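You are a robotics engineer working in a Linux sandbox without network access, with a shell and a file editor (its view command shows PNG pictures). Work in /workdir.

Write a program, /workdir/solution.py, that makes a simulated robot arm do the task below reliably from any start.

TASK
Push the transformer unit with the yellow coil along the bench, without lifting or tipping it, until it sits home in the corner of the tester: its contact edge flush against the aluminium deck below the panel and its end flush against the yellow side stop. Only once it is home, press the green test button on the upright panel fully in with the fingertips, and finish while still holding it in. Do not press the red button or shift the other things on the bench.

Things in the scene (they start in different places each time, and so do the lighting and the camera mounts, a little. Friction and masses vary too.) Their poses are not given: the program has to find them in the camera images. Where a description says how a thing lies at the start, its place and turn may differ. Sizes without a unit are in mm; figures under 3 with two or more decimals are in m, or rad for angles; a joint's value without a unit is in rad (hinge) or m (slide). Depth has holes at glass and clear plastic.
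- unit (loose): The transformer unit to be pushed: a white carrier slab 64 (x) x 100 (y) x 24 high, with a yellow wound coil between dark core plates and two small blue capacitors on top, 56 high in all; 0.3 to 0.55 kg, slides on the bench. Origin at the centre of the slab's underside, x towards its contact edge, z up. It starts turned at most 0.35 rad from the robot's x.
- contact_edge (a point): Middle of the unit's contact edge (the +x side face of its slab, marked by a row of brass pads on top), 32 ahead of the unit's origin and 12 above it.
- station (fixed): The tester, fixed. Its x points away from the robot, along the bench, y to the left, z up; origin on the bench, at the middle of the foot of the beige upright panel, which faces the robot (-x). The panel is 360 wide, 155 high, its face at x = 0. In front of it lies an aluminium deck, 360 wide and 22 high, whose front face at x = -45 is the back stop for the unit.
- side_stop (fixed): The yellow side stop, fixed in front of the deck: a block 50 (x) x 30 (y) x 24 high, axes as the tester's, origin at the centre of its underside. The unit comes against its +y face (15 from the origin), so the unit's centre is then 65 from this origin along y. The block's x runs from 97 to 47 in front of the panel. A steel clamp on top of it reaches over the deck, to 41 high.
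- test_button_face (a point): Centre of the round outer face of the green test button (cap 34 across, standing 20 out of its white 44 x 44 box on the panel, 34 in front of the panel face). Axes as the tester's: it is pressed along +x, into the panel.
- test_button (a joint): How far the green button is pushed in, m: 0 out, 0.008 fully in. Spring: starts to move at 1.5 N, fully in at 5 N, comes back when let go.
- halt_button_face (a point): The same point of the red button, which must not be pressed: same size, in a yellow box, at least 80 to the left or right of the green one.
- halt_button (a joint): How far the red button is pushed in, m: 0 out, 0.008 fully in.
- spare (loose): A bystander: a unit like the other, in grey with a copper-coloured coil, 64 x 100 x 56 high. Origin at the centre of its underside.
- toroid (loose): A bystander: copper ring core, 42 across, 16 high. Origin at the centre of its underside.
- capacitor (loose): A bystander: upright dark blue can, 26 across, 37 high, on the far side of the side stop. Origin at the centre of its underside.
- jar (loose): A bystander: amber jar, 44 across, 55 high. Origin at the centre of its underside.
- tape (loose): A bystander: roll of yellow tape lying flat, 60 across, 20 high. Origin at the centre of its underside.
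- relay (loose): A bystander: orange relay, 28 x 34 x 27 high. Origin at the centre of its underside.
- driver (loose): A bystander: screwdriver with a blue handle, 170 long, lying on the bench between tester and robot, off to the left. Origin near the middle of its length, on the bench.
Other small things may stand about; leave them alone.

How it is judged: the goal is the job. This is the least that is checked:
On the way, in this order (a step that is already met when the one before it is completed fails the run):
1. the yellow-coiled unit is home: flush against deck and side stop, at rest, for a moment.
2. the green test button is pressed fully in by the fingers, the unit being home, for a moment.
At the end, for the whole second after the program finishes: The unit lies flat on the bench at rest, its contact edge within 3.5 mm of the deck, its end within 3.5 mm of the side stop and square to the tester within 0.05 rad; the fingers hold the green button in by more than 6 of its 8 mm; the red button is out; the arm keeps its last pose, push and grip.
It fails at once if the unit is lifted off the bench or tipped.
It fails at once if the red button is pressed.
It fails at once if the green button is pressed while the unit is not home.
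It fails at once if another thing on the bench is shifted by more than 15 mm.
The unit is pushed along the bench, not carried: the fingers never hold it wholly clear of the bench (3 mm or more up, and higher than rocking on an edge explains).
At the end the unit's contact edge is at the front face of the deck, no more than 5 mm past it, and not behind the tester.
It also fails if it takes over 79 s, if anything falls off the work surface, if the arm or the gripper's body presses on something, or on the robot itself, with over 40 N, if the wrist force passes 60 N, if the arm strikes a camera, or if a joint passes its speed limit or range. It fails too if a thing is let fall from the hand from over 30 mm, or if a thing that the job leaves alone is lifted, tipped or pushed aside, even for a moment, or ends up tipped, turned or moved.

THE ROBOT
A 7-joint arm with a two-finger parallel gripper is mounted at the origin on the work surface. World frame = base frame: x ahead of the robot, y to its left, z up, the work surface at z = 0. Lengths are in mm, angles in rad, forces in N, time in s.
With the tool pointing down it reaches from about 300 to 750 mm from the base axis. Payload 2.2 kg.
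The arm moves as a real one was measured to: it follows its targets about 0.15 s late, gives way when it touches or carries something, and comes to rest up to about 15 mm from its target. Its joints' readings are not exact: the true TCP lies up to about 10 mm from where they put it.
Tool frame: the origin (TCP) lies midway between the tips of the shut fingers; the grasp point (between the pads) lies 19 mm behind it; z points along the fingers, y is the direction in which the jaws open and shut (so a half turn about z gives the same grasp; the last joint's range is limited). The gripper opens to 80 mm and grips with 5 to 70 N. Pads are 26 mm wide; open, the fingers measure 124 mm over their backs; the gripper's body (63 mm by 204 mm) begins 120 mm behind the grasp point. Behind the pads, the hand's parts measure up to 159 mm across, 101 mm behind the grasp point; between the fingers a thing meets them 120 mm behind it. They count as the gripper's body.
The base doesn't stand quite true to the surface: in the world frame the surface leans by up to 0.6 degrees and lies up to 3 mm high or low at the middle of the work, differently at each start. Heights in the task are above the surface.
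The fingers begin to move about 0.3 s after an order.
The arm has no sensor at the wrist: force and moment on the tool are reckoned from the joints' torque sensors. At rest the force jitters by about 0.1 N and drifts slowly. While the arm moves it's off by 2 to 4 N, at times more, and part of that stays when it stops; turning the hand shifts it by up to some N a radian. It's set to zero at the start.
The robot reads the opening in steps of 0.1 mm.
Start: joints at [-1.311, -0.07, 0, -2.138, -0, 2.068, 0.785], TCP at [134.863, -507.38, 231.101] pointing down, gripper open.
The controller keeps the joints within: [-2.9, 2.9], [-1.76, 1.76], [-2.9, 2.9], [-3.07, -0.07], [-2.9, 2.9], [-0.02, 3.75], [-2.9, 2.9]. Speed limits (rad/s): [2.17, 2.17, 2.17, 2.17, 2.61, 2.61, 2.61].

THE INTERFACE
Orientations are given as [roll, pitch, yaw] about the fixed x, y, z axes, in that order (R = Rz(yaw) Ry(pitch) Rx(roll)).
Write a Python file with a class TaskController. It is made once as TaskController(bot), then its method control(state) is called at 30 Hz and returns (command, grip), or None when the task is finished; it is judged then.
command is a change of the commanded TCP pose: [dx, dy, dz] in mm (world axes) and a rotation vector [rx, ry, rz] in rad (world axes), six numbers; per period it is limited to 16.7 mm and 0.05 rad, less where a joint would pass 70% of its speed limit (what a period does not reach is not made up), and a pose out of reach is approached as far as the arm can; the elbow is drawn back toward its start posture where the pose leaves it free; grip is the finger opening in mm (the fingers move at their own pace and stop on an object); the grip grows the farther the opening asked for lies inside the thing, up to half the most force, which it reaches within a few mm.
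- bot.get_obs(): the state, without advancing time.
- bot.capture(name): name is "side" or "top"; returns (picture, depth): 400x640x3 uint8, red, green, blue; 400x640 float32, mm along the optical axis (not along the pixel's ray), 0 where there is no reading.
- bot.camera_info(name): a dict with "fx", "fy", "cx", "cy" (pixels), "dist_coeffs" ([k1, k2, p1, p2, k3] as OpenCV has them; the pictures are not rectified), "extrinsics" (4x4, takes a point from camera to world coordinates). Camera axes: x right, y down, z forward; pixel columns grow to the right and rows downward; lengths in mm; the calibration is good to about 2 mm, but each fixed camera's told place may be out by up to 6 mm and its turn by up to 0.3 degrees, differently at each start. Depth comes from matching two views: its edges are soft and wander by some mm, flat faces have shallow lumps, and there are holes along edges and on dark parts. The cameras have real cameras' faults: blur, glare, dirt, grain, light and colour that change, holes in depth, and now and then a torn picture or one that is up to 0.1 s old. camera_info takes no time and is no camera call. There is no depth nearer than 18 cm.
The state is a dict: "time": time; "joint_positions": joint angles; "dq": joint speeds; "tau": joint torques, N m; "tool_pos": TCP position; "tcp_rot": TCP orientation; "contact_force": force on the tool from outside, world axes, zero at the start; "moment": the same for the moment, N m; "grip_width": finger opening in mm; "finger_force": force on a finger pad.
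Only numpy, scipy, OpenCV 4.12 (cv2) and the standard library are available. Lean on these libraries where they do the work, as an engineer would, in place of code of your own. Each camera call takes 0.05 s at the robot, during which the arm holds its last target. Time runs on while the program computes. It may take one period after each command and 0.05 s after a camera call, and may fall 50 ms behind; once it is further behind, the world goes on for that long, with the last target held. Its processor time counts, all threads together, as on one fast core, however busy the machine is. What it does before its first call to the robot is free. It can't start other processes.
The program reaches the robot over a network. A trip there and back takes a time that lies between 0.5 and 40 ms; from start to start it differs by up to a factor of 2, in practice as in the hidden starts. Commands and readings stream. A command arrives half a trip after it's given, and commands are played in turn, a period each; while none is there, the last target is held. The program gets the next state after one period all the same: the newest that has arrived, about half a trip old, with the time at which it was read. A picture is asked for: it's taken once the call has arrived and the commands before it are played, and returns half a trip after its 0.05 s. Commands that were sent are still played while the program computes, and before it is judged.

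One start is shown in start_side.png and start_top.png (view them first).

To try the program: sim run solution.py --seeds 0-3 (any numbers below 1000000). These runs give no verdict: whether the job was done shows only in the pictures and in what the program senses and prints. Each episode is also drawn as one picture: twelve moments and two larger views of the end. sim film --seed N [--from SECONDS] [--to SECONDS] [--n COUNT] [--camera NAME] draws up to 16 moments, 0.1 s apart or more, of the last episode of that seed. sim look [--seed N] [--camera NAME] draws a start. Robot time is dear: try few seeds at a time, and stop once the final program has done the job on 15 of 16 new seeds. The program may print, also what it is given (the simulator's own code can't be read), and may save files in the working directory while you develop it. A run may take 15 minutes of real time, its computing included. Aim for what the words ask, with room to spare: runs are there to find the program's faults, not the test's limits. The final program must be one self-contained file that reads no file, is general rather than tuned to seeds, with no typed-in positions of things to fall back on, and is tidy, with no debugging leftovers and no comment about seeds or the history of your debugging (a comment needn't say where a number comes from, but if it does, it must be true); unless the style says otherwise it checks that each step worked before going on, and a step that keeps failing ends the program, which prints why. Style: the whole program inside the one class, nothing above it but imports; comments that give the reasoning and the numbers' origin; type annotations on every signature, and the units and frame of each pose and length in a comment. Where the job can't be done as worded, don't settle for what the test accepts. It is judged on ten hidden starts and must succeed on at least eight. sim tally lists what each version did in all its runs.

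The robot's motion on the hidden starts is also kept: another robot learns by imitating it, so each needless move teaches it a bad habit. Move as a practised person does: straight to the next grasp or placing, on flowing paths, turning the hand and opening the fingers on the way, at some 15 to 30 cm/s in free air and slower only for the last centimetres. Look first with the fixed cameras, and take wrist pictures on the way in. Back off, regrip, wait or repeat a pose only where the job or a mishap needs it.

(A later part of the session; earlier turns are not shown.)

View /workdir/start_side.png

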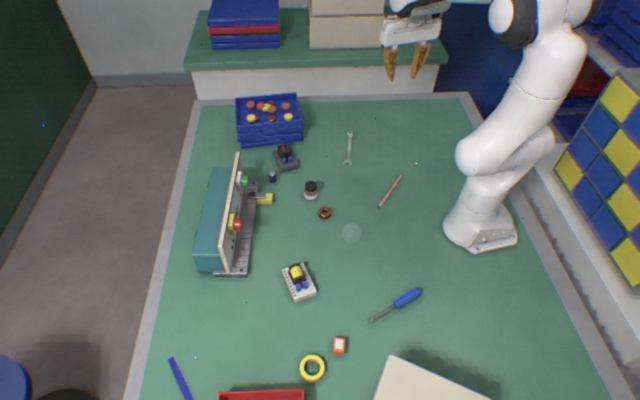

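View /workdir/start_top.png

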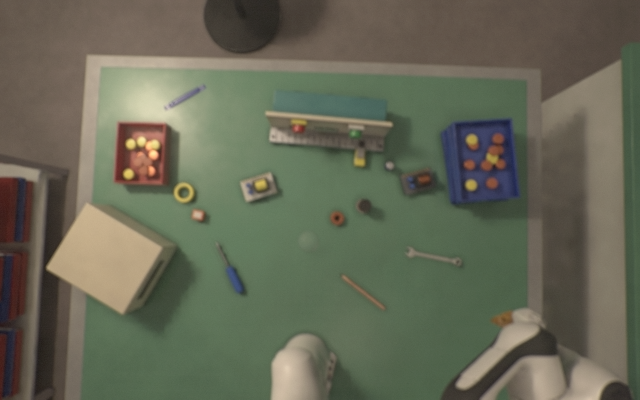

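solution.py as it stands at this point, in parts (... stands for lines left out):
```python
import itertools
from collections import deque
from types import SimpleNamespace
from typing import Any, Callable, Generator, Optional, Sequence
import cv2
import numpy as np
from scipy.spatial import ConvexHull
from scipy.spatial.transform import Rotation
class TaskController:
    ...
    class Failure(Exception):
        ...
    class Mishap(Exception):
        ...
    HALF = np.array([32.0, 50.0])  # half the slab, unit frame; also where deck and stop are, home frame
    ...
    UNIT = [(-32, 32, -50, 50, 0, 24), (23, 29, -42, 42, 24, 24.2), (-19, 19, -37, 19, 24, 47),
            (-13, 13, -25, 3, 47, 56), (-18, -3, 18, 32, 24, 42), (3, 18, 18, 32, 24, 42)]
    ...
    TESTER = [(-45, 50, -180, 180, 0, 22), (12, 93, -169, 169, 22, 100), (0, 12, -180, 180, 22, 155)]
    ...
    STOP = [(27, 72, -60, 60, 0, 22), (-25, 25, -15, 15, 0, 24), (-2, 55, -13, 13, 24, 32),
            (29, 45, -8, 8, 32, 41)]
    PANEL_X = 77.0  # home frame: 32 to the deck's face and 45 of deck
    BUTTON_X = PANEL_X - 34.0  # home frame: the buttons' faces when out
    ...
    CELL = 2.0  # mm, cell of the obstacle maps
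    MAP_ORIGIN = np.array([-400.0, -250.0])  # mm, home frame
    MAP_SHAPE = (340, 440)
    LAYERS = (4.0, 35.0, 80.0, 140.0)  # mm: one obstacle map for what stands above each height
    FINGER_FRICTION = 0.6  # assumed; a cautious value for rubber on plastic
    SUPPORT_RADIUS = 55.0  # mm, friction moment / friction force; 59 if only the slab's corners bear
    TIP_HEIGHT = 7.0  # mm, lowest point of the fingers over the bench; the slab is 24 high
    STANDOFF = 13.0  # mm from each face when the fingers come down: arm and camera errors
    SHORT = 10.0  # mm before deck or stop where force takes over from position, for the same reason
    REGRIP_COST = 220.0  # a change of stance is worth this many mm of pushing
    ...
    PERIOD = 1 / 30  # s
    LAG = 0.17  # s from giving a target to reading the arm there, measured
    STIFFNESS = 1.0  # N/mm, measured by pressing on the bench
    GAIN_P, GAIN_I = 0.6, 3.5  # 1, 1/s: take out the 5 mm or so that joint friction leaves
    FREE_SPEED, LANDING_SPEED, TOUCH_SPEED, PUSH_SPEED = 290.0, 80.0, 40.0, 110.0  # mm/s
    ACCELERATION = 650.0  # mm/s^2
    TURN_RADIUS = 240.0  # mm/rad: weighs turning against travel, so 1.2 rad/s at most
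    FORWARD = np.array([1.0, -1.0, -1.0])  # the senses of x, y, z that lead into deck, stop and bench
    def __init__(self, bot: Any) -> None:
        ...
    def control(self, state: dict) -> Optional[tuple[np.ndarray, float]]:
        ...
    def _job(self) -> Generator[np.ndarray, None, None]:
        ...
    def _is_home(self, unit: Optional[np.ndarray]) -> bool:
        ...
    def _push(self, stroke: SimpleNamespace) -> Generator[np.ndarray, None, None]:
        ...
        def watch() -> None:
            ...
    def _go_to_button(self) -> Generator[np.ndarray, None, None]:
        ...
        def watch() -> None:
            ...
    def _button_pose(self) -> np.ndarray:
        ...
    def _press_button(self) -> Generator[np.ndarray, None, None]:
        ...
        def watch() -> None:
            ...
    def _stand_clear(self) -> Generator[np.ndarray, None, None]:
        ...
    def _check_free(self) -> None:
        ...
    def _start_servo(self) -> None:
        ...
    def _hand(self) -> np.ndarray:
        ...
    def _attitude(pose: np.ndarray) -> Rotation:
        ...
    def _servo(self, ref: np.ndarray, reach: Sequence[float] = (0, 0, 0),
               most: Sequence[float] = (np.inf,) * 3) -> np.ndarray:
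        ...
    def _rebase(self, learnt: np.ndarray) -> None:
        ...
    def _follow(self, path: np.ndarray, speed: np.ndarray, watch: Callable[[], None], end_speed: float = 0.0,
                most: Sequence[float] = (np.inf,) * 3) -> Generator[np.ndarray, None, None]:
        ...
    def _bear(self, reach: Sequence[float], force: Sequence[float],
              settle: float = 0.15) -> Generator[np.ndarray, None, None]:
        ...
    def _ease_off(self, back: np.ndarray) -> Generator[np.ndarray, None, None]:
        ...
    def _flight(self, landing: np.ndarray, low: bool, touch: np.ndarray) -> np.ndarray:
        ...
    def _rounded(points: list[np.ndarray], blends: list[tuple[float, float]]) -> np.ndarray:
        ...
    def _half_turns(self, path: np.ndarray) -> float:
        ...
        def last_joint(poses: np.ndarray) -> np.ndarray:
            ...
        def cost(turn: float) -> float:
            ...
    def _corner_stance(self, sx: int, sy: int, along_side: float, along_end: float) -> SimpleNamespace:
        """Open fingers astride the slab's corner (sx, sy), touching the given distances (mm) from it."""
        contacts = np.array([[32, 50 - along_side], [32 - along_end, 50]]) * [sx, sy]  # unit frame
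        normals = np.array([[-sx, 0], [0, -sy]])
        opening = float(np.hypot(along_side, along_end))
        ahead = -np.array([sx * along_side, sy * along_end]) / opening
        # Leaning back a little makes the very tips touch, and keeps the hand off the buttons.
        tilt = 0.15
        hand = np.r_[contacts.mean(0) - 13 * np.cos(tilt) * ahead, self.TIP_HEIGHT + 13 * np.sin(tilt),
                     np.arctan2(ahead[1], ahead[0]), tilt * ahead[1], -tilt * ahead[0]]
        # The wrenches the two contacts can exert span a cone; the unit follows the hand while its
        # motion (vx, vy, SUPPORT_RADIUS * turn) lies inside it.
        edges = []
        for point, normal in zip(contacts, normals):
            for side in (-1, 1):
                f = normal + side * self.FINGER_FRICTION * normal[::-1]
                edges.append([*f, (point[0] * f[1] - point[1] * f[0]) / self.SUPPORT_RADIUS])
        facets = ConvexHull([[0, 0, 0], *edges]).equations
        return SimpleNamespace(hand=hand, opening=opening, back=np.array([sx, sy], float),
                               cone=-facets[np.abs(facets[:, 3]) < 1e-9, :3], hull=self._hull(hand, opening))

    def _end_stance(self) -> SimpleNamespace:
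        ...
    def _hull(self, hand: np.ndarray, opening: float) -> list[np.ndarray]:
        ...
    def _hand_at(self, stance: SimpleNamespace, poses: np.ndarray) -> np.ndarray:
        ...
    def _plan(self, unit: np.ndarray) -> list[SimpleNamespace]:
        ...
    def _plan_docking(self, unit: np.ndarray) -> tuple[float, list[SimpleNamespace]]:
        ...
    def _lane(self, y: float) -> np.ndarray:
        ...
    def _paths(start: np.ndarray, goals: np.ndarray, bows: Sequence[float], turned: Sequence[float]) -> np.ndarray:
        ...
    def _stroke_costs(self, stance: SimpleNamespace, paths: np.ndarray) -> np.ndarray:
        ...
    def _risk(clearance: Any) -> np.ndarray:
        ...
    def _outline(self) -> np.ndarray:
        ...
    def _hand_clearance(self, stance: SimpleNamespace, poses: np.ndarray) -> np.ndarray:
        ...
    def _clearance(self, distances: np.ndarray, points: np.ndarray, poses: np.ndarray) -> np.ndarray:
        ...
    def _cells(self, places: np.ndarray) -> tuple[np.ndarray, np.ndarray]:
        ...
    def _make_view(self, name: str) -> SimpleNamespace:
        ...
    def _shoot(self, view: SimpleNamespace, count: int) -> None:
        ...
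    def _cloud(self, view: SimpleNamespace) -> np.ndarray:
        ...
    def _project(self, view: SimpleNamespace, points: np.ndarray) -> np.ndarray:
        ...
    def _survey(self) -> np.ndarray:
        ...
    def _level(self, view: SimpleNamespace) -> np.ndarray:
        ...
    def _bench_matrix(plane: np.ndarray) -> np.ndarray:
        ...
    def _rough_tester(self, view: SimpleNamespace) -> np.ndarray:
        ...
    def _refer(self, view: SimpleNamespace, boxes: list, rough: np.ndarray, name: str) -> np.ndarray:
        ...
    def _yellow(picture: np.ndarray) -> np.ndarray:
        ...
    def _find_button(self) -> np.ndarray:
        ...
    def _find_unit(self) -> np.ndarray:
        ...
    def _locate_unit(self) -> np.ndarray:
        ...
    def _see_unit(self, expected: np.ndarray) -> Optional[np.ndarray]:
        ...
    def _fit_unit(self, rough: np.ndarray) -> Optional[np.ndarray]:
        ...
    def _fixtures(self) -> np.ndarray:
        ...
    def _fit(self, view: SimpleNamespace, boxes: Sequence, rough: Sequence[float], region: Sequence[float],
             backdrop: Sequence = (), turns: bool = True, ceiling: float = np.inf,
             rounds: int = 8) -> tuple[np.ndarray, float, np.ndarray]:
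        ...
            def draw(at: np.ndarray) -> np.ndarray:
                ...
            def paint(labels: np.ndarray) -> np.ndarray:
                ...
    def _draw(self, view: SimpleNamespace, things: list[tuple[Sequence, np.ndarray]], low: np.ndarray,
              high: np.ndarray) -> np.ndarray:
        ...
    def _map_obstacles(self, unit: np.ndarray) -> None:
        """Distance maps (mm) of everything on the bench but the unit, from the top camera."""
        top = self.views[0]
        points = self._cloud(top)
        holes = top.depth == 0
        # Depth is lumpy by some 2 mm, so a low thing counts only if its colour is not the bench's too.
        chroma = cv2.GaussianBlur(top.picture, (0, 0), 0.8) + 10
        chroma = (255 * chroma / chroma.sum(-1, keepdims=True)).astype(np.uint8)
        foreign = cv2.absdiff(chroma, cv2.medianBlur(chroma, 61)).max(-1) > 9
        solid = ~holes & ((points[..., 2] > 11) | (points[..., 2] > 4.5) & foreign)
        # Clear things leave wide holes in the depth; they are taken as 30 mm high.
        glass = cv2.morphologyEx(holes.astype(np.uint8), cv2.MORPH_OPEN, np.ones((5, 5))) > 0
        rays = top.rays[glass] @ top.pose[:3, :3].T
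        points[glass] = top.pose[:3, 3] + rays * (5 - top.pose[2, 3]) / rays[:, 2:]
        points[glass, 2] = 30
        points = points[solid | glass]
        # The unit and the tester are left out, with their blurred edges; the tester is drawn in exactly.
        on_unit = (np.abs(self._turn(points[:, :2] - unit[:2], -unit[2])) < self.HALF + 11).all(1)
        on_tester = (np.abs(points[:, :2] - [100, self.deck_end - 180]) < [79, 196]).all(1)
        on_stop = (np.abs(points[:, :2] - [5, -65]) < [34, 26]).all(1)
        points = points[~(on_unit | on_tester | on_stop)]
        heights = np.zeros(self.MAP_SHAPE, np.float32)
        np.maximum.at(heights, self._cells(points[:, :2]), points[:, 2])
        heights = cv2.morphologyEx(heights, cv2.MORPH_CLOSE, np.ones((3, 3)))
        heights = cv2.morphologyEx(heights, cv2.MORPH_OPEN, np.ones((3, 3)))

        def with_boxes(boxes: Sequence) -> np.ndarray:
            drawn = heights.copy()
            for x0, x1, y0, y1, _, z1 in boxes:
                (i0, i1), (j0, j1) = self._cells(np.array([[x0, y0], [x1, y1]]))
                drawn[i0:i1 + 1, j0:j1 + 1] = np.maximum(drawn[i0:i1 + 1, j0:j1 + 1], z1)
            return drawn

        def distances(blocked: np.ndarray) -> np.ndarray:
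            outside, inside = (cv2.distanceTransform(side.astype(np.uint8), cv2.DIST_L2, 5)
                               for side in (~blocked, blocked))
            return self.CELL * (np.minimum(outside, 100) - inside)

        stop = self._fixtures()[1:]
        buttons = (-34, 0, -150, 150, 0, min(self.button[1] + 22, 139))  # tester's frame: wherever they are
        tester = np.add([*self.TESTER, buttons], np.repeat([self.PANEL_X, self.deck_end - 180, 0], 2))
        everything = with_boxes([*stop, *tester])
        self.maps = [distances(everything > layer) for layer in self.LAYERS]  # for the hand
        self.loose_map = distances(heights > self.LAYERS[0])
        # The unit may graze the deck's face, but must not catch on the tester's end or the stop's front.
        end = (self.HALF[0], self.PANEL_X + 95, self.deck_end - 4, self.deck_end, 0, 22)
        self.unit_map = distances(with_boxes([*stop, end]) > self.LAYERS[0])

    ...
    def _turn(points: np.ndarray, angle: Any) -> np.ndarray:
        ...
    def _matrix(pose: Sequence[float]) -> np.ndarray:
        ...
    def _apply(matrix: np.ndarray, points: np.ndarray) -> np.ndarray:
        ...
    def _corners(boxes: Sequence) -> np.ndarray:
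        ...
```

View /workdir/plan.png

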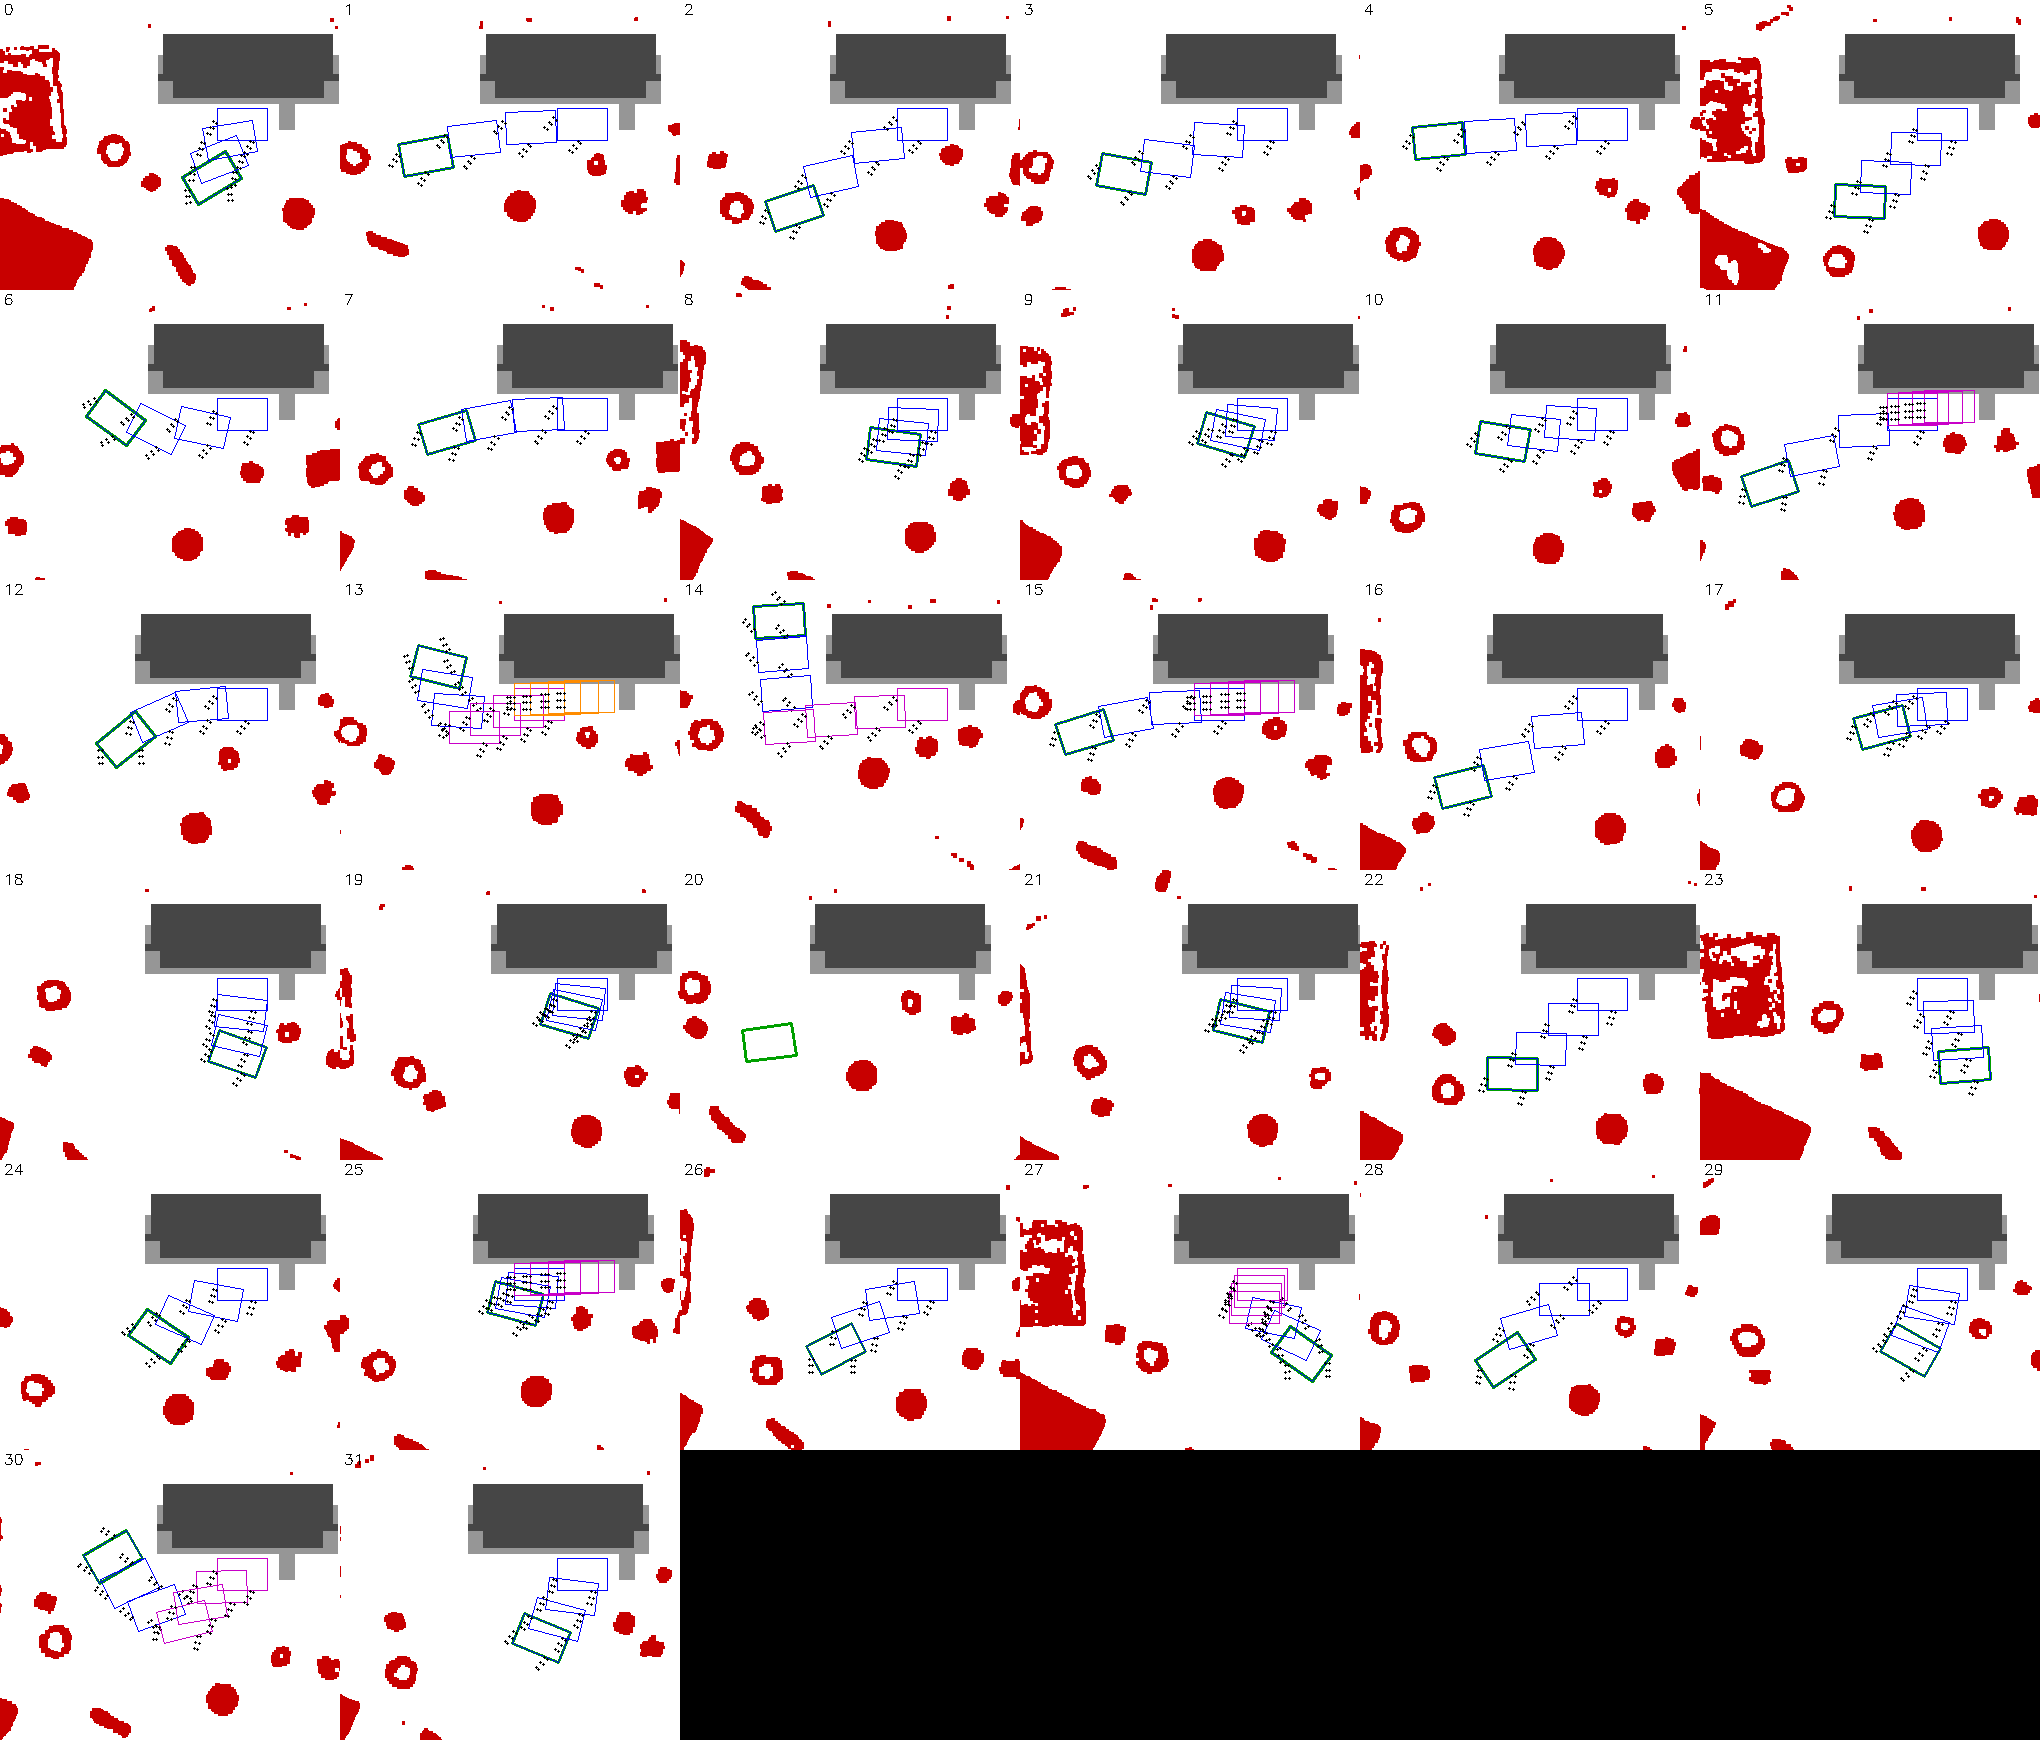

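```bash
cd /workdir; python3 - <<'E'
s=open('solution.py').read()
s=s.replace("        tilt = 0.15\n","        tilt = 0.18\n")
s=s.replace("""        buttons = (-34, 0, -150, 150, 0, min(self.button[1] + 22, 139))  # tester's frame: wherever they are
        tester = np.add([*self.TESTER, buttons],""","""        # Tester's frame, wherever the buttons are along the panel. The gripper's body passes over the caps.
        buttons = [(-34, 0, -150, 150, 0, 139), (-14, 0, -150, 150, 0, 155)]
        tester = np.add([*self.TESTER, *buttons],""")
s=s.replace("""        heights = cv2.morphologyEx(heights, cv2.MORPH_OPEN, np.ones((3, 3)))
""","""        _, labels, stats, _ = cv2.connectedComponentsWithStats((heights > 0).astype(np.uint8))
        heights[stats[labels, cv2.CC_STAT_AREA] * self.CELL ** 2 < 130] = 0  # specks of noise
""")
open('solution.py','w').write(s)
E
cat > devtail.py <<'E'


import pickle, time as _t
np.set_printoptions(precision=2,suppress=True,linewidth=200)
_Base=TaskController
class TaskController(_Base):
    PICS=False
    def __init__(s,bot):
        super().__init__(bot); s.log=[]; s.pics=[]; s.n=0
    def say(s,*a): print('%.2f'%s.state['time'],*a)
    def _plan(s,u):
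        st=super()._plan(u); s.say('unit',u,'btn',s.button,[(k.stance.back,round(k.stance.opening),k.path[-1]) for k in st]); return st
    def _bear(s,reach,force,settle=.15):
        s.say('bear',s._hand(),s.force)
        yield from super()._bear(reach,force,settle); s.say(' ->',s._hand(),s.force)
    def _ease_off(s,b):
        yield from super()._ease_off(b); s.say('eased',s._hand(),s.force,'offset',s.offset)
    def _fit_unit(s,r):
        t=_t.process_time(); u=super()._fit_unit(r); s.say('fit',u,getattr(s,'fits',[])[-2:])
        s.pics.append({v.name:(v.picture.astype(np.uint8),v.depth.astype(np.float16),v.pose.copy()) for v in s.views}); return u
    def control(s,st):
        r=super().control(st)
        if hasattr(s,'ref'): s.log.append(np.r_[st['time'],s.ref,s._hand(),s.force,s.trim,st['joint_positions'],st['grip_width']])
        if r is None:
            if s.log:
                q=np.array(s.log)[:,19:26]; print('q min',q.min(0),'max',q.max(0))
            fn='/workdir/data/r%d.pkl'%_t.time_ns(); print(fn)
            pickle.dump(dict(log=np.array(s.log),pics=s.pics,info={v.name:s.bot.camera_info(v.name) for v in s.views},deck_end=s.deck_end),open(fn,'wb'))
        return r
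E
cat > go.sh <<'E'
cat solution.py devtail.py > dev.py; sim run dev.py --seeds $1 > o.txt; python3 - <<'P'
import re,os
t=open('o.txt').read()
for blk in re.split(r'(?m)^(?=seed \d+:)',t):
    m=re.match(r'seed (\d+):.*?(/workdir/data/r\d+.pkl)',blk,re.S)
    if m: os.rename(m[2],f'data/run{m[1]}.pkl')
print(re.sub(r' */workdir/data/r\d+.pkl\n','',t))
P
E
cat > lg.py <<'E'
import pickle,sys,numpy as np
np.set_printoptions(precision=1,suppress=True,linewidth=200)
L=pickle.load(open(f'data/run{sys.argv[1]}.pkl','rb'))['log']; a,b,k=float(sys.argv[2]),float(sys.argv[3]),int(sys.argv[4])
for l in L[(L[:,0]>a)&(L[:,0]<b)][::k]:
    due=np.array([np.interp(l[0]-.17,L[:,0],L[:,i]) for i in (1,2,3)])
    print('%.2f'%l[0],'hand',l[7:10],'err',l[7:10]-due,'f',l[10:13],'trim',l[13:16],l[16:19]*100,'g%.0f'%l[26])
E
bash go.sh 3; python3 lg.py 3 0 40 3
```

```text
seed 3: ran (16.02 s, 0.37 s of it while the program computed)
  peaks (forces smoothed over 0.04 s; joint_speed as a share of its limit): {'wrist_N': 12.54, 'joint_speed': 0.47}
  printed:
    0.08 fit [-108.84  301.44   -0.19] [('top', array([-108.51,  300.77,   -0.19]), 0.85, array([0.07, 0.08, 0.  ])), ('side', array([-108.9 ,  301.91,   -0.19]), 0.92, array([0.04, 0.07, 0.  ]))]
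    0.08 unit [-108.84  301.44   -0.19] btn [128.55 124.23] [(array([-1.,  1.]), 77, array([-10.,  25.,   0.]))]
    7.68 bear [-35.71  47.78   9.08] [-0.17  1.17  0.25]
    9.42  -> [-18.84  17.57   8.32] [ 6.13 -9.54 -2.15]
    9.42 bear [-18.84  17.57   8.32] [ 6.13 -9.54 -2.15]
    10.65  -> [-17.45  17.9    8.75] [ 9.39 -6.27  1.48]
    11.12 eased [-26.42  26.15   7.82] [2.44 2.31 0.71] offset [ 7.86 -4.09  0.  ]
    12.58 fit [-0.49 -0.67  0.02] [('top', array([-0.49, -0.67,  0.02]), 0.93, array([0.09, 0.08, 0.  ])), ('side', array([-2.12, -0.13, -0.06]), 0.0, array([31622.78, 31622.78, 31622.78]))]
    13.07 bear [ 18.63 127.76 125.06] [-0.11 -0.14  0.14]
    14.71  -> [ 39.76 129.03 114.83] [ 9.9  -1.96  0.56]
    Done at 14.7 s: unit home, green button held in.
    q min [-1.31 -0.52 -0.02 -2.77 -0.67  2.07  0.78] max [-0.    0.45  0.8  -2.13  0.24  3.2   2.44]
seed 3 drawn, picture: /workdir/pics/film_34_3.png
1 run

0.08 hand [-501.1 -370.1  233. ] err [-0.9 -1.2  0.3] f [ 0.  0. -0.] trim [0. 0. 0.] [-0.1 -0.1 -0. ] g81
0.85 hand [-501.1 -370.1  233. ] err [-1.6 -2.3  0.5] f [ 0.1  0.1 -0. ] trim [ 0.6  0.8 -0.2] [-0.2 -0.5  0.1] g81
0.95 hand [-501.3 -369.4  232.2] err [-1.9 -1.7 -0.3] f [-0.1  0.3 -0. ] trim [ 1.2  1.5 -0.2] [-0.4 -0.8  0.2] g81
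1.05 hand [-500.5 -365.5  229.5] err [-4.5 -2.4 -2. ] f [0.5 1.  0.9] trim [2.5 2.2 0.3] [-0.8 -1.2  0.3] g81
1.15 hand [-493.2 -357.1  226.7] err [-5.  -4.8 -2.5] f [0.6 0.9 0.9] trim [4.3 3.6 1.2] [-1.4 -1.6  0.5] g78
1.25 hand [-477.9 -342.7  224.3] err [-1.2 -6.3 -1.6] f [1.  0.8 0.2] trim [5.2 5.7 1.9] [-2.2 -1.8  0.4] g77
1.35 hand [-458.3 -320.7  221.5] err [ 3.3 -5.1 -0. ] f [-0.7  0.2 -0.5] trim [4.5 7.7 2.1] [-2.9 -1.9 -0.1] g77
1.45 hand [-440.4 -293.5  217.6] err [ 4.8 -0.6  0.9] f [-1.1 -0.9 -0. ] trim [2.9 8.5 1.8] [-3.5 -2.1 -0.7] g77
1.55 hand [-427.  -266.6  212.8] err [1.8 3.5 0.8] f [-0.2 -0.6  0.2] trim [1.8 7.7 1.5] [-3.8 -2.4 -1.2] g77
1.65 hand [-415.3 -243.5  207.8] err [-3.   3.9  0.6] f [ 1.2 -1.1  0.4] trim [2.4 6.2 1.3] [-3.8 -2.7 -1.4] g77
1.75 hand [-400.9 -223.   203.1] err [-4.9  1.5  0.6] f [ 0.8  0.4 -0.6] trim [4.  5.4 1.1] [-3.6 -2.8 -1.4] g77
1.85 hand [-382.2 -201.8  198.3] err [-2.2 -0.3  0.6] f [-0.8  1.   0.1] trim [5.1 5.3 0.9] [-3.3 -2.8 -1.5] g77
1.95 hand [-362.4 -178.2  192.8] err [ 2.   0.1 -0.1] f [-0.8  0.7 -0. ] trim [4.9 5.4 0.8] [-3.1 -2.8 -1.6] g77
2.05 hand [-345.7 -153.6  186.9] err [ 3.3  1.2 -1.2] f [-0.7 -0.2  0.6] trim [3.8 5.1 1.1] [-3.  -2.9 -1.7] g77
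2.15 hand [-333.  -129.9  181.6] err [ 1.1  1.1 -1.6] f [ 0.3  0.3 -0.4] trim [3.1 4.7 1.6] [-3.1 -3.2 -1.8] g77
2.25 hand [-321.3 -107.   177.8] err [-1.7  0.  -0.6] f [ 0.8 -0.7 -0.2] trim [3.4 4.5 2. ] [-3.1 -3.4 -1.8] g77
2.35 hand [-307.9  -83.   174.8] err [-2.3 -0.2  1.2] f [ 0.4  0.  -0.1] trim [4.2 4.6 1.8] [-2.9 -3.5 -1.8] g77
2.45 hand [-293.1  -57.5  171.1] err [-1.2  0.8  2.4] f [-0.7 -0.1  0.5] trim [4.8 4.5 1. ] [-2.5 -3.4 -1.8] g77
2.55 hand [-279.6  -32.1  166.2] err [-0.8  1.4  2.3] f [-0.5 -0.3 -0.4] trim [5.1 4.  0.2] [-2.  -3.3 -1.8] g77
2.65 hand [-268.5   -8.4  161.4] err [-2.4  0.1  2.4] f [ 0.7 -0.2  0.1] trim [ 5.7  3.8 -0.6] [-1.5 -3.2 -1.8] g77
2.75 hand [-257.5   14.6  156.9] err [-3.6 -2.1  2.7] f [-0.1  0.3  0.2] trim [ 6.8  4.3 -1.5] [-0.9 -3.  -1.8] g77
2.85 hand [-246.2   39.   151.3] err [-3.7 -3.3  1.9] f [-0.8  0.4 -0.9] trim [ 8.1  5.3 -2.3] [-0.4 -2.8 -1.7] g77
2.95 hand [-235.    66.   144.8] err [-3.5 -2.1  0.3] f [ 0.3 -0.5  0.7] trim [ 9.4  6.3 -2.6] [ 0.1 -2.5 -1.7] g77
3.05 hand [-223.5   94.9  139.8] err [-2.2  0.8  0. ] f [-0.  -0.6  0.2] trim [10.3  6.3 -2.6] [ 0.5 -2.1 -1.6] g77
3.15 hand [-212.4  122.4  136.4] err [-0.7  1.9  1.4] f [-0.1 -0.1 -0.7] trim [10.7  5.7 -2.9] [ 0.5 -1.7 -1.4] g77
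3.25 hand [-203.1  146.5  132.7] err [-0.3 -0.6  2.6] f [ 0.1  0.9 -0.2] trim [10.9  5.6 -3.7] [ 0.4 -1.3 -1.3] g77
3.35 hand [-195.3  170.6  127.3] err [-1.  -3.3  2. ] f [0.4 0.2 0.4] trim [11.1  6.5 -4.5] [ 0.5 -1.2 -1.1] g77
3.45 hand [-187.6  197.3  121.3] err [-1.9 -3.3  0.8] f [-0.   0.1  0.2] trim [11.7  7.7 -4.9] [ 0.8 -1.  -1. ] g77
3.55 hand [-179.3  225.6  116.5] err [-2.2 -1.7  0.8] f [ 0.5 -1.   0. ] trim [12.5  8.5 -5.2] [ 1.1 -0.9 -1. ] g77
3.65 hand [-170.2  252.3  113.1] err [-1.7 -1.5  3. ] f [ 0.7 -0.  -0.2] trim [13.1  8.9 -5.9] [ 1.5 -0.6 -1. ] g77
3.75 hand [-160.   276.9  109.1] err [ 0.1 -3.1  6.1] f [-0.3 -0.8 -0.7] trim [13.3  9.8 -7.7] [ 1.9 -0.1 -1.1] g77
3.85 hand [-150.4  302.9  101.7] err [ 1.6 -2.6  8.2] f [ 0.2 -0.3 -0.5] trim [ 12.9  10.9 -10.3] [ 2.1  0.6 -1.1] g77
3.95 hand [-143.2  329.    89. ] err [2.2 3.3 7. ] f [-0.4 -1.6 -0.3] trim [ 12.2  10.5 -13.1] [ 1.8  1.3 -1.2] g77
4.05 hand [-139.1  346.9   70.4] err [2.4 8.9 0.9] f [ 0.1 -0.7  0. ] trim [ 11.3   8.  -14.2] [ 0.9  1.6 -1.3] g77
4.15 hand [-137.7  351.6   48.8] err [ 2.4  8.9 -8.3] f [-0.2  0.2  0.6] trim [ 10.5   4.7 -12.4] [-0.   1.2 -1.5] g77
4.25 hand [-138.3  345.8   29.7] err [  1.6   2.9 -12.1] f [-1.   0.6  1.4] trim [ 9.8  2.8 -8.4] [-0.5  0.2 -1.5] g77
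4.35 hand [-139.2  340.1   18.8] err [  0.7  -2.9 -11.3] f [0.6 2.  2.3] trim [ 9.5  3.3 -4.3] [-0.4 -1.1 -1.4] g77
4.45 hand [-136.4  342.4   17.1] err [ 3.5 -0.6 -5. ] f [1.2 2.3 0.5] trim [ 8.6  4.  -1.7] [ 0.1 -1.9 -1.2] g77
4.55 hand [-135.   346.9   15.5] err [4.6 4.4 1.4] f [ 0.7  1.4 -0.3] trim [ 7.   3.  -1.5] [ 0.5 -2.1 -1.2] g77
4.65 hand [-136.2  343.6   11.1] err [1.  4.7 1.3] f [ 0.9 -0.6  0.3] trim [ 6.2  1.2 -2.1] [ 0.8 -2.1 -1.2] g77
4.75 hand [-134.7  332.9    6.9] err [-0.7 -1.2 -2.4] f [0.9 0.3 1.5] trim [ 6.4  0.8 -1.7] [ 1.1 -2.  -0.8] g77
4.85 hand [-129.3  326.2    6.3] err [ 2.4 -4.6 -3.1] f [ 0.5 -0.3  0.8] trim [ 5.9  2.1 -0.6] [ 1.3 -1.8  0. ] g77
4.95 hand [-126.3  324.1    6.4] err [ 3.1 -3.1 -2.9] f [0.8 0.6 1. ] trim [4.8 3.5 0.4] [ 1.3 -1.4  0.5] g77
5.05 hand [-126.3  323.4    6.2] err [ 0.8  3.2 -3.1] f [ 0.7 -0.   1.5] trim [4.3 3.1 1.5] [ 1.3 -1.1  0.8] g77
5.15 hand [-124.7  319.7    7. ] err [ 0.   6.5 -2.3] f [ 0.4 -1.5  2. ] trim [4.2 1.1 2.4] [ 1.3 -1.1  0.8] g77
5.25 hand [-120.   307.6    7.7] err [ 1.3  4.6 -1.7] f [ 0.8 -2.1  2.7] trim [ 4. -1.  3.] [ 1.4 -1.1  0.9] g77
5.35 hand [-113.8  291.1    7.7] err [ 4.1 -1.6 -1.6] f [-0.3 -0.1  2. ] trim [ 2.9 -1.1  3.6] [ 1.6 -1.2  1.1] g77
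5.45 hand [-110.   278.5    7.5] err [ 4.4 -3.9 -1.8] f [-1.   1.4  1.5] trim [1.3 0.1 4.2] [ 1.8 -1.2  1.3] g77
5.55 hand [-109.2  271.7    7.7] err [ 1.7 -0.4 -1.7] f [-1.   0.5  2.1] trim [0.3 0.8 4.8] [ 1.9 -1.2  1.4] g77
5.65 hand [-109.   265.9    8.4] err [-1.5  4.1 -1. ] f [-0.7 -0.8  2.8] trim [ 0.5 -0.2  5.3] [ 1.9 -1.2  1.4] g77
5.75 hand [-106.4  255.6    9.5] err [-2.4  4.1  0.2] f [-0.3 -1.1  2. ] trim [ 1.3 -1.8  5.3] [ 1.8 -1.3  1.4] g77
5.85 hand [-101.4  240.7   10.3] err [-0.8 -0.5  0.9] f [-0.2 -0.3  2.1] trim [ 1.8 -2.2  5.1] [ 1.9 -1.4  1.4] g77
5.95 hand [-96.4 225.9  10.7] err [ 0.8 -4.9  1.4] f [-0.   0.7  3.1] trim [ 1.7 -0.9  4.6] [ 2.1 -1.4  1.5] g77
6.05 hand [-93.1 216.2  11. ] err [ 0.5 -4.3  1.7] f [-0.  -0.1  1.9] trim [1.4 0.8 4.1] [ 2.1 -1.3  1.6] g77
6.15 hand [-91.7 211.   11.1] err [-1.5  0.8  1.7] f [ 0.1 -1.3  1.7] trim [1.7 1.2 3.5] [ 2.1 -1.3  1.6] g77
6.25 hand [-90.2 204.7  11.1] err [-3.4  4.7  1.8] f [ 0.2 -1.5  1.3] trim [ 2.7 -0.1  2.8] [ 2.1 -1.4  1.6] g77
6.35 hand [-87.4 192.5  11.3] err [-4.2  2.8  2. ] f [ 0.1 -1.6  2.3] trim [ 4.1 -1.5  2.2] [ 2.1 -1.4  1.5] g77
6.45 hand [-83.8 176.5  11.6] err [-4.  -2.9  2.3] f [ 0.4 -0.1  1.6] trim [ 5.5 -1.1  1.4] [ 2.1 -1.4  1.5] g77
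6.55 hand [-79.5 163.3  11.6] err [-3.1 -5.8  2.3] f [0.8 0.6 1.3] trim [6.7 0.7 0.6] [ 2.1 -1.4  1.6] g77
6.65 hand [-75.1 156.6  11.2] err [-2.2 -2.2  1.9] f [ 0.8 -0.1 -0.2] trim [ 7.6  2.  -0.1] [ 2.1 -1.3  1.6] g77
6.75 hand [-70.9 152.7  10.8] err [-1.5  4.3  1.4] f [ 1.4 -1.  -0.7] trim [ 8.2  1.3 -0.7] [ 1.9 -1.3  1.6] g77
6.85 hand [-66.7 144.8  10.8] err [-0.7  6.6  1.4] f [ 1.7 -1.8  0.2] trim [ 8.5 -1.  -1.2] [ 1.8 -1.3  1.6] g77
6.95 hand [-62.5 130.1  10.8] err [0.  2.3 1.4] f [ 1.  -1.3  0.6] trim [ 8.6 -2.4 -1.7] [ 1.7 -1.2  1.5] g77
7.05 hand [-58.7 113.4  10.5] err [ 0.3 -4.1  1.2] f [ 0.4  0.7 -0.2] trim [ 8.5 -1.7 -2.1] [ 1.7 -1.2  1.5] g77
7.15 hand [-55.5 102.2  10. ] err [ 0.1 -5.   0.7] f [0.3 1.4 0.2] trim [ 8.4  0.1 -2.4] [ 1.7 -1.2  1.6] g77
7.25 hand [-52.7  97.3   9.4] err [-0.6  0.4  0.1] f [ 0.4  0.5 -0.2] trim [ 8.5  0.7 -2.5] [ 1.7 -1.1  1.6] g77
7.35 hand [-49.4  92.8   9.4] err [-0.8  6.2  0. ] f [ 1.5 -0.9  0.4] trim [ 8.8 -0.8 -2.5] [ 1.5 -1.1  1.5] g77
7.45 hand [-45.2  82.2   9.7] err [-0.   5.9  0.4] f [ 1.7 -1.6  1.4] trim [ 8.9 -3.1 -2.6] [ 1.4 -1.   1.4] g77
7.55 hand [-40.8  65.4   9.6] err [ 0.9 -0.6  0.3] f [ 0.4 -0.4  1.7] trim [ 8.7 -3.8 -2.7] [ 1.3 -0.8  1.4] g77
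7.65 hand [-36.8  50.7   9.3] err [ 2.  -6.9 -0.1] f [-0.2  1.2  0.3] trim [ 8.2 -2.  -2.8] [ 1.3 -0.6  1.4] g77
7.75 hand [-33.7  45.1   8.7] err [ 2.8 -5.5 -0.6] f [ 0.6  1.  -0.3] trim [10.2 -6.2 -2.6] [ 1.3 -0.3  1.4] g77
7.85 hand [-30.9  43.6   8.6] err [ 4.4 -3.4 -0.7] f [ 1.8 -0.7  0.8] trim [ 11.7 -10.1  -2.3] [1.2 0.1 1.3] g77
7.95 hand [-26.   36.7   9.2] err [  9.3 -10.3  -0.2] f [0.2 0.1 1.7] trim [ 13.6 -13.8  -2.2] [1.  0.5 1.1] g77
8.05 hand [-23.6  30.8   8.6] err [ 11.7 -16.2  -0.7] f [ 1.4 -0.   0.5] trim [ 15.3 -17.7  -2.1] [0.9 0.9 0.9] g77
8.15 hand [-22.1  28.1   8.4] err [ 13.2 -18.9  -1. ] f [ 2.2 -0.3  0.8] trim [ 16.7 -21.4  -1.8] [0.9 1.2 0.8] g77
8.25 hand [-20.9  25.4   8.4] err [ 14.4 -21.6  -0.9] f [ 2.  -0.5  1.7] trim [ 18.  -25.2  -1.4] [0.8 1.2 0.7] g77
8.35 hand [-19.7  21.6   8.6] err [ 15.6 -25.4  -0.7] f [ 1.6 -0.2  1.5] trim [ 19.5 -28.9  -1.2] [0.7 1.2 0.6] g77
8.45 hand [-19.1  18.3   8.5] err [ 16.3 -28.7  -0.8] f [ 2.7 -2.   0.9] trim [ 21.  -32.5  -0.9] [0.7 1.2 0.5] g77
8.55 hand [-18.9  18.2   8.5] err [ 16.5 -28.8  -0.9] f [ 3.8 -3.5  0.9] trim [ 21.9 -35.3  -0.6] [0.6 1.1 0.4] g77
8.65 hand [-18.9  18.1   8.5] err [ 16.4 -28.9  -0.8] f [ 3.7 -4.8  1.3] trim [ 22.7 -37.6  -0.3] [0.4 1.  0.2] g77
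8.75 hand [-18.9  17.9   8.5] err [ 16.4 -29.   -0.9] f [ 3.9 -6.   1. ] trim [ 23.4 -39.5  -0. ] [ 0.2  0.8 -0. ] g77
8.85 hand [-18.9  17.8   8.5] err [ 16.4 -29.1  -0.9] f [ 4.  -6.9  0.9] trim [ 24.1 -41.    0.3] [-0.1  0.6 -0.2] g77
8.95 hand [-18.9  17.8   8.5] err [ 16.5 -29.2  -0.8] f [ 4.6 -7.5  0.5] trim [ 24.7 -42.3   0.6] [-0.3  0.4 -0.3] g77
9.05 hand [-18.8  17.7   8.4] err [ 16.5 -29.2  -0.9] f [ 5.2 -8.1 -0.3] trim [ 25.  -43.4   0.9] [-0.5  0.2 -0.4] g77
9.15 hand [-18.8  17.7   8.4] err [ 16.5 -29.3  -0.9] f [ 5.7 -8.6 -1. ] trim [ 25.2 -44.3   1.2] [-0.6 -0.  -0.5] g77
9.25 hand [-18.8  17.6   8.4] err [ 16.5 -29.3  -1. ] f [ 5.9 -9.  -1.6] trim [ 25.2 -45.    1.5] [-0.8 -0.3 -0.6] g77
9.35 hand [-18.8  17.6   8.4] err [ 16.5 -29.4  -1. ] f [ 6.1 -9.4 -2. ] trim [ 25.2 -45.6   1.9] [-0.9 -0.5 -0.7] g77
9.45 hand [-18.8  17.5   8.3] err [ 16.5 -29.4  -1. ] f [ 6.2 -9.7 -2.5] trim [ 26.3 -44.9   2.2] [-1.  -0.7 -0.8] g77
9.55 hand [-18.6  17.8   8.4] err [ 16.7 -29.2  -0.9] f [ 6.4 -8.8 -1.7] trim [ 28.  -43.8   2.6] [-1.1 -1.  -0.9] g77
9.65 hand [-18.4  17.8   8.5] err [ 16.9 -29.1  -0.8] f [ 6.6 -7.1 -0.2] trim [ 29.5 -43.2   2.8] [-1.1 -1.2 -1. ] g77
9.75 hand [-18.3  17.8   8.6] err [ 17.  -29.2  -0.8] f [ 7.  -6.9  0.1] trim [ 31.  -42.9   3.1] [-1.  -1.4 -1.1] g77
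9.85 hand [-18.1  17.8   8.6] err [ 17.2 -29.2  -0.7] f [ 7.1 -7.1  0.8] trim [ 32.4 -42.5   3.4] [-1.  -1.7 -1.2] g77
9.95 hand [-18.   17.9   8.7] err [ 17.3 -29.1  -0.6] f [ 7.1 -6.9  1.3] trim [ 33.7 -42.1   3.6] [-0.9 -1.9 -1.1] g77
10.05 hand [-17.9  17.9   8.7] err [ 17.4 -29.   -0.6] f [ 7.4 -6.8  1.7] trim [ 35.  -41.9   3.8] [-0.9 -2.1 -1. ] g77
10.15 hand [-17.7  17.9   8.7] err [ 17.6 -29.   -0.6] f [ 8.  -6.6  1.4] trim [ 36.1 -41.6   4. ] [-0.9 -2.3 -0.9] g77
10.25 hand [-17.6  18.    8.8] err [ 17.7 -29.   -0.6] f [ 8.5 -6.4  1.4] trim [ 37.  -41.5   4.2] [-0.9 -2.6 -0.8] g77
10.35 hand [-17.5  18.    8.8] err [ 17.8 -29.   -0.6] f [ 8.7 -6.2  1.4] trim [ 37.9 -41.4   4.4] [-0.9 -2.8 -0.6] g77
10.45 hand [-17.5  17.9   8.8] err [ 17.8 -29.   -0.5] f [ 8.9 -6.2  1.6] trim [ 38.6 -41.3   4.6] [-0.9 -3.  -0.5] g77
10.55 hand [-17.4  17.9   8.8] err [ 17.9 -29.1  -0.6] f [ 9.3 -6.3  1.5] trim [ 39.2 -41.2   4.8] [-0.9 -3.2 -0.4] g77
10.65 hand [-25.3  22.    8.8] err [ 10.  -25.   -0.6] f [ 9.4 -6.3  1.5] trim [ 21.  -11.2   5. ] [-0.9 -3.4 -0.4] g77
10.75 hand [-25.3  22.    8.8] err [ 10.  -25.   -0.5] f [ 9.4 -6.1  1.6] trim [14.5 -4.8  5.2] [-0.9 -3.6 -0.3] g77
10.85 hand [-25.3  22.2   8.7] err [ 0.   0.2 -0.6] f [ 8.2 -4.8  1.6] trim [7.3 2.2 5.4] [-0.9 -3.8 -0.3] g77
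10.95 hand [-25.3  22.7   8.4] err [-0.1  0.7 -0.9] f [ 6.4 -1.5  0.4] trim [0.2 8.9 5.7] [-0.8 -4.1 -0.3] g77
11.05 hand [-25.7  23.6   8. ] err [-0.4  1.4 -1.3] f [3.8 1.9 0.2] trim [-6.6 15.1  6.1] [-0.6 -4.1 -0.4] g77
11.15 hand [-27.   28.4   7.8] err [-1.6  5.5 -1.5] f [0.5 2.9 1.2] trim [-8.3 14.7  6.6] [-0.4 -3.8 -0.7] g77
11.25 hand [-30.3  37.3   8.3] err [-4.3 12.8 -1. ] f [0.3 1.8 1.8] trim [-7.4 11.9  7. ] [-0.2 -3.3 -1.3] g77
11.35 hand [-31.1  40.9  12.2] err [-4.1 14.5 -0.1] f [1.  0.  3.3] trim [-5.7  7.7  7.2] [-0.  -2.7 -1.8] g77
11.45 hand [-27.9  33.7  20.9] err [ 1.1  6.7 -0.7] f [0.4 0.1 2.8] trim [-5.5  4.4  7.3] [ 0.2 -1.7 -2. ] g77
11.55 hand [-27.6  25.6  33. ] err [ 4.8 -2.5 -4.3] f [0.1 1.8 3. ] trim [-6.8  4.3  8.3] [ 0.5 -0.4 -1.6] g77
11.65 hand [-30.5  23.7  50.5] err [ 5.6 -5.9 -5. ] f [-0.3  2.2  2.6] trim [-8.7  6.1 10.2] [ 0.9  0.6 -0.8] g77
11.75 hand [-32.4  30.4  72.5] err [ 5.2 -2.8  2.5] f [-0.3  2.6  2.3] trim [-10.6   7.6  10.3] [ 1.2  1.1 -0. ] g75
11.85 hand [-33.8  42.5  91.8] err [2.9 2.4 9.3] f [-1.1  1.9  0.4] trim [-12.    7.3   7.7] [1.2 1.  0.7] g66
11.95 hand [-40.2  54.7 100.1] err [-7.4  3.8  6.8] f [-1.1  1.2  0.3] trim [-10.7   6.    4.8] [1.1 0.2 1.5] g56
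12.05 hand [-39.7  66.7 101.4] err [-13.6   1.2   0.2] f [1.2 2.4 0.5] trim [-6.7  5.2  4. ] [ 0.7 -1.4  2.5] g46
12.15 hand [-28.8  80.9 102.5] err [-10.6   0.4  -3.4] f [0.6 2.5 2. ] trim [-2.7  5.1  4.9] [ 0.3 -2.7  3.4] g36
12.25 hand [-15.8  98.1 107.7] err [-5.7  2.5 -1.8] f [0.6 2.4 2. ] trim [-0.1  4.5  5.8] [-0.3 -3.3  3.9] g26
12.35 hand [ -5.5 113.6 114.7] err [-2.7  4.7  2. ] f [0.8 1.2 1.5] trim [1.1 3.1 5.5] [-0.8 -3.4  4. ] g16
12.45 hand [  0.2 121.8 119.1] err [-2.3  3.1  4. ] f [0.7 1.4 0.9] trim [1.9 1.7 4.3] [-1.2 -3.3  3.9] g6
12.55 hand [  3.1 125.3 119.6] err [-2.9  0.1  3. ] f [1.3 0.9 1.6] trim [2.9 1.3 3.1] [-1.5 -3.3  3.7] g1
12.78 hand [  7.  131.  115.5] err [-1.8  2.3 -2. ] f [0.9 1.3 1.2] trim [3.6 1.  3.2] [-1.5 -3.   3.3] g1
12.88 hand [  7.7 132.  115.7] err [-1.7  3.3 -1.7] f [0.9 0.2 0.4] trim [ 4.2 -0.2  3.9] [-1.3 -2.6  2.6] g1
12.97 hand [ 11.5 130.5 119.5] err [-1.7  1.8  2. ] f [-0.2  0.   1.2] trim [ 4.7 -1.   3.8] [-1.2 -2.1  2. ] g1
13.07 hand [ 18.6 127.8 125.1] err [-1.6 -1.   7.6] f [-0.1  0.  -0.3] trim [ 6.4 -1.   1.7] [-0.9 -1.1  1.5] g1
13.18 hand [ 24.8 126.5 125.2] err [-1.8 -2.2  7.8] f [-0.1  0.2 -1.3] trim [10.3 -0.3 -1.2] [-0.7 -0.1  1.1] g1
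13.28 hand [ 31.4 127.8 120.8] err [ 4.5 -0.9  3.4] f [ 0.8  1.1 -1.9] trim [14.   0.2 -2.9] [-0.4  0.5  0.6] g1
13.38 hand [ 37.2 129.1 115.7] err [10.2  0.4 -1.7] f [ 2.2  0.3 -2.4] trim [17.2  0.2 -2.9] [-0.2  0.6  0.1] g1
13.47 hand [ 39.5 129.1 113.4] err [12.6  0.3 -4. ] f [ 7.8 -0.2 -5.9] trim [19.1  0.  -1.7] [ 0.1  0.6 -0.5] g1
13.57 hand [ 39.4 129.  113.6] err [12.5  0.3 -3.8] f [ 8.9 -0.9 -5.7] trim [19.8 -0.1 -0.3] [ 0.4  0.4 -1.1] g1
13.68 hand [ 39.3 129.1 113.9] err [12.4  0.3 -3.6] f [ 7.7 -1.  -4. ] trim [20.8 -0.2  1. ] [ 0.7  0.2 -1.6] g1
13.78 hand [ 39.3 129.1 113.9] err [12.4  0.3 -3.6] f [ 7.8 -0.9 -3.7] trim [22.  -0.3  2.2] [ 0.9 -0.  -1.9] g1
13.88 hand [ 39.4 129.1 114.1] err [12.5  0.4 -3.4] f [ 8.1 -1.1 -3.2] trim [23.1 -0.4  3.4] [ 1.  -0.2 -2.1] g1
13.97 hand [ 39.5 129.1 114.2] err [12.6  0.4 -3.3] f [ 8.6 -1.3 -2.9] trim [24.  -0.6  4.6] [ 1.1 -0.4 -2.3] g1
14.07 hand [ 39.5 129.1 114.3] err [12.6  0.4 -3.2] f [ 8.9 -1.5 -2.4] trim [24.7 -0.7  5.7] [ 1.1 -0.6 -2.4] g1
14.18 hand [ 39.6 129.1 114.4] err [12.7  0.3 -3. ] f [ 8.9 -1.7 -1.8] trim [25.5 -0.8  6.8] [ 1.2 -0.8 -2.5] g1
14.28 hand [ 39.6 129.1 114.5] err [12.7  0.3 -3. ] f [ 9.1 -1.8 -1.3] trim [26.2 -0.9  7.8] [ 1.2 -1.1 -2.5] g1
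14.38 hand [ 39.7 129.1 114.5] err [12.7  0.3 -2.9] f [ 9.2 -1.8 -0.9] trim [26.8 -1.   8.8] [ 1.2 -1.3 -2.6] g1
14.47 hand [ 39.7 129.  114.7] err [12.8  0.3 -2.8] f [ 9.2 -1.7 -0.4] trim [27.5 -1.2  9.8] [ 1.2 -1.5 -2.6] g1
14.57 hand [ 39.7 129.1 114.8] err [12.8  0.3 -2.7] f [ 9.6 -1.9  0.1] trim [28.  -1.3 10.8] [ 1.2 -1.7 -2.6] g1
14.68 hand [ 39.8 129.  114.8] err [12.9  0.3 -2.6] f [ 9.9 -2.   0.6] trim [28.4 -1.4 11.7] [ 1.2 -1.9 -2.6] g1
```

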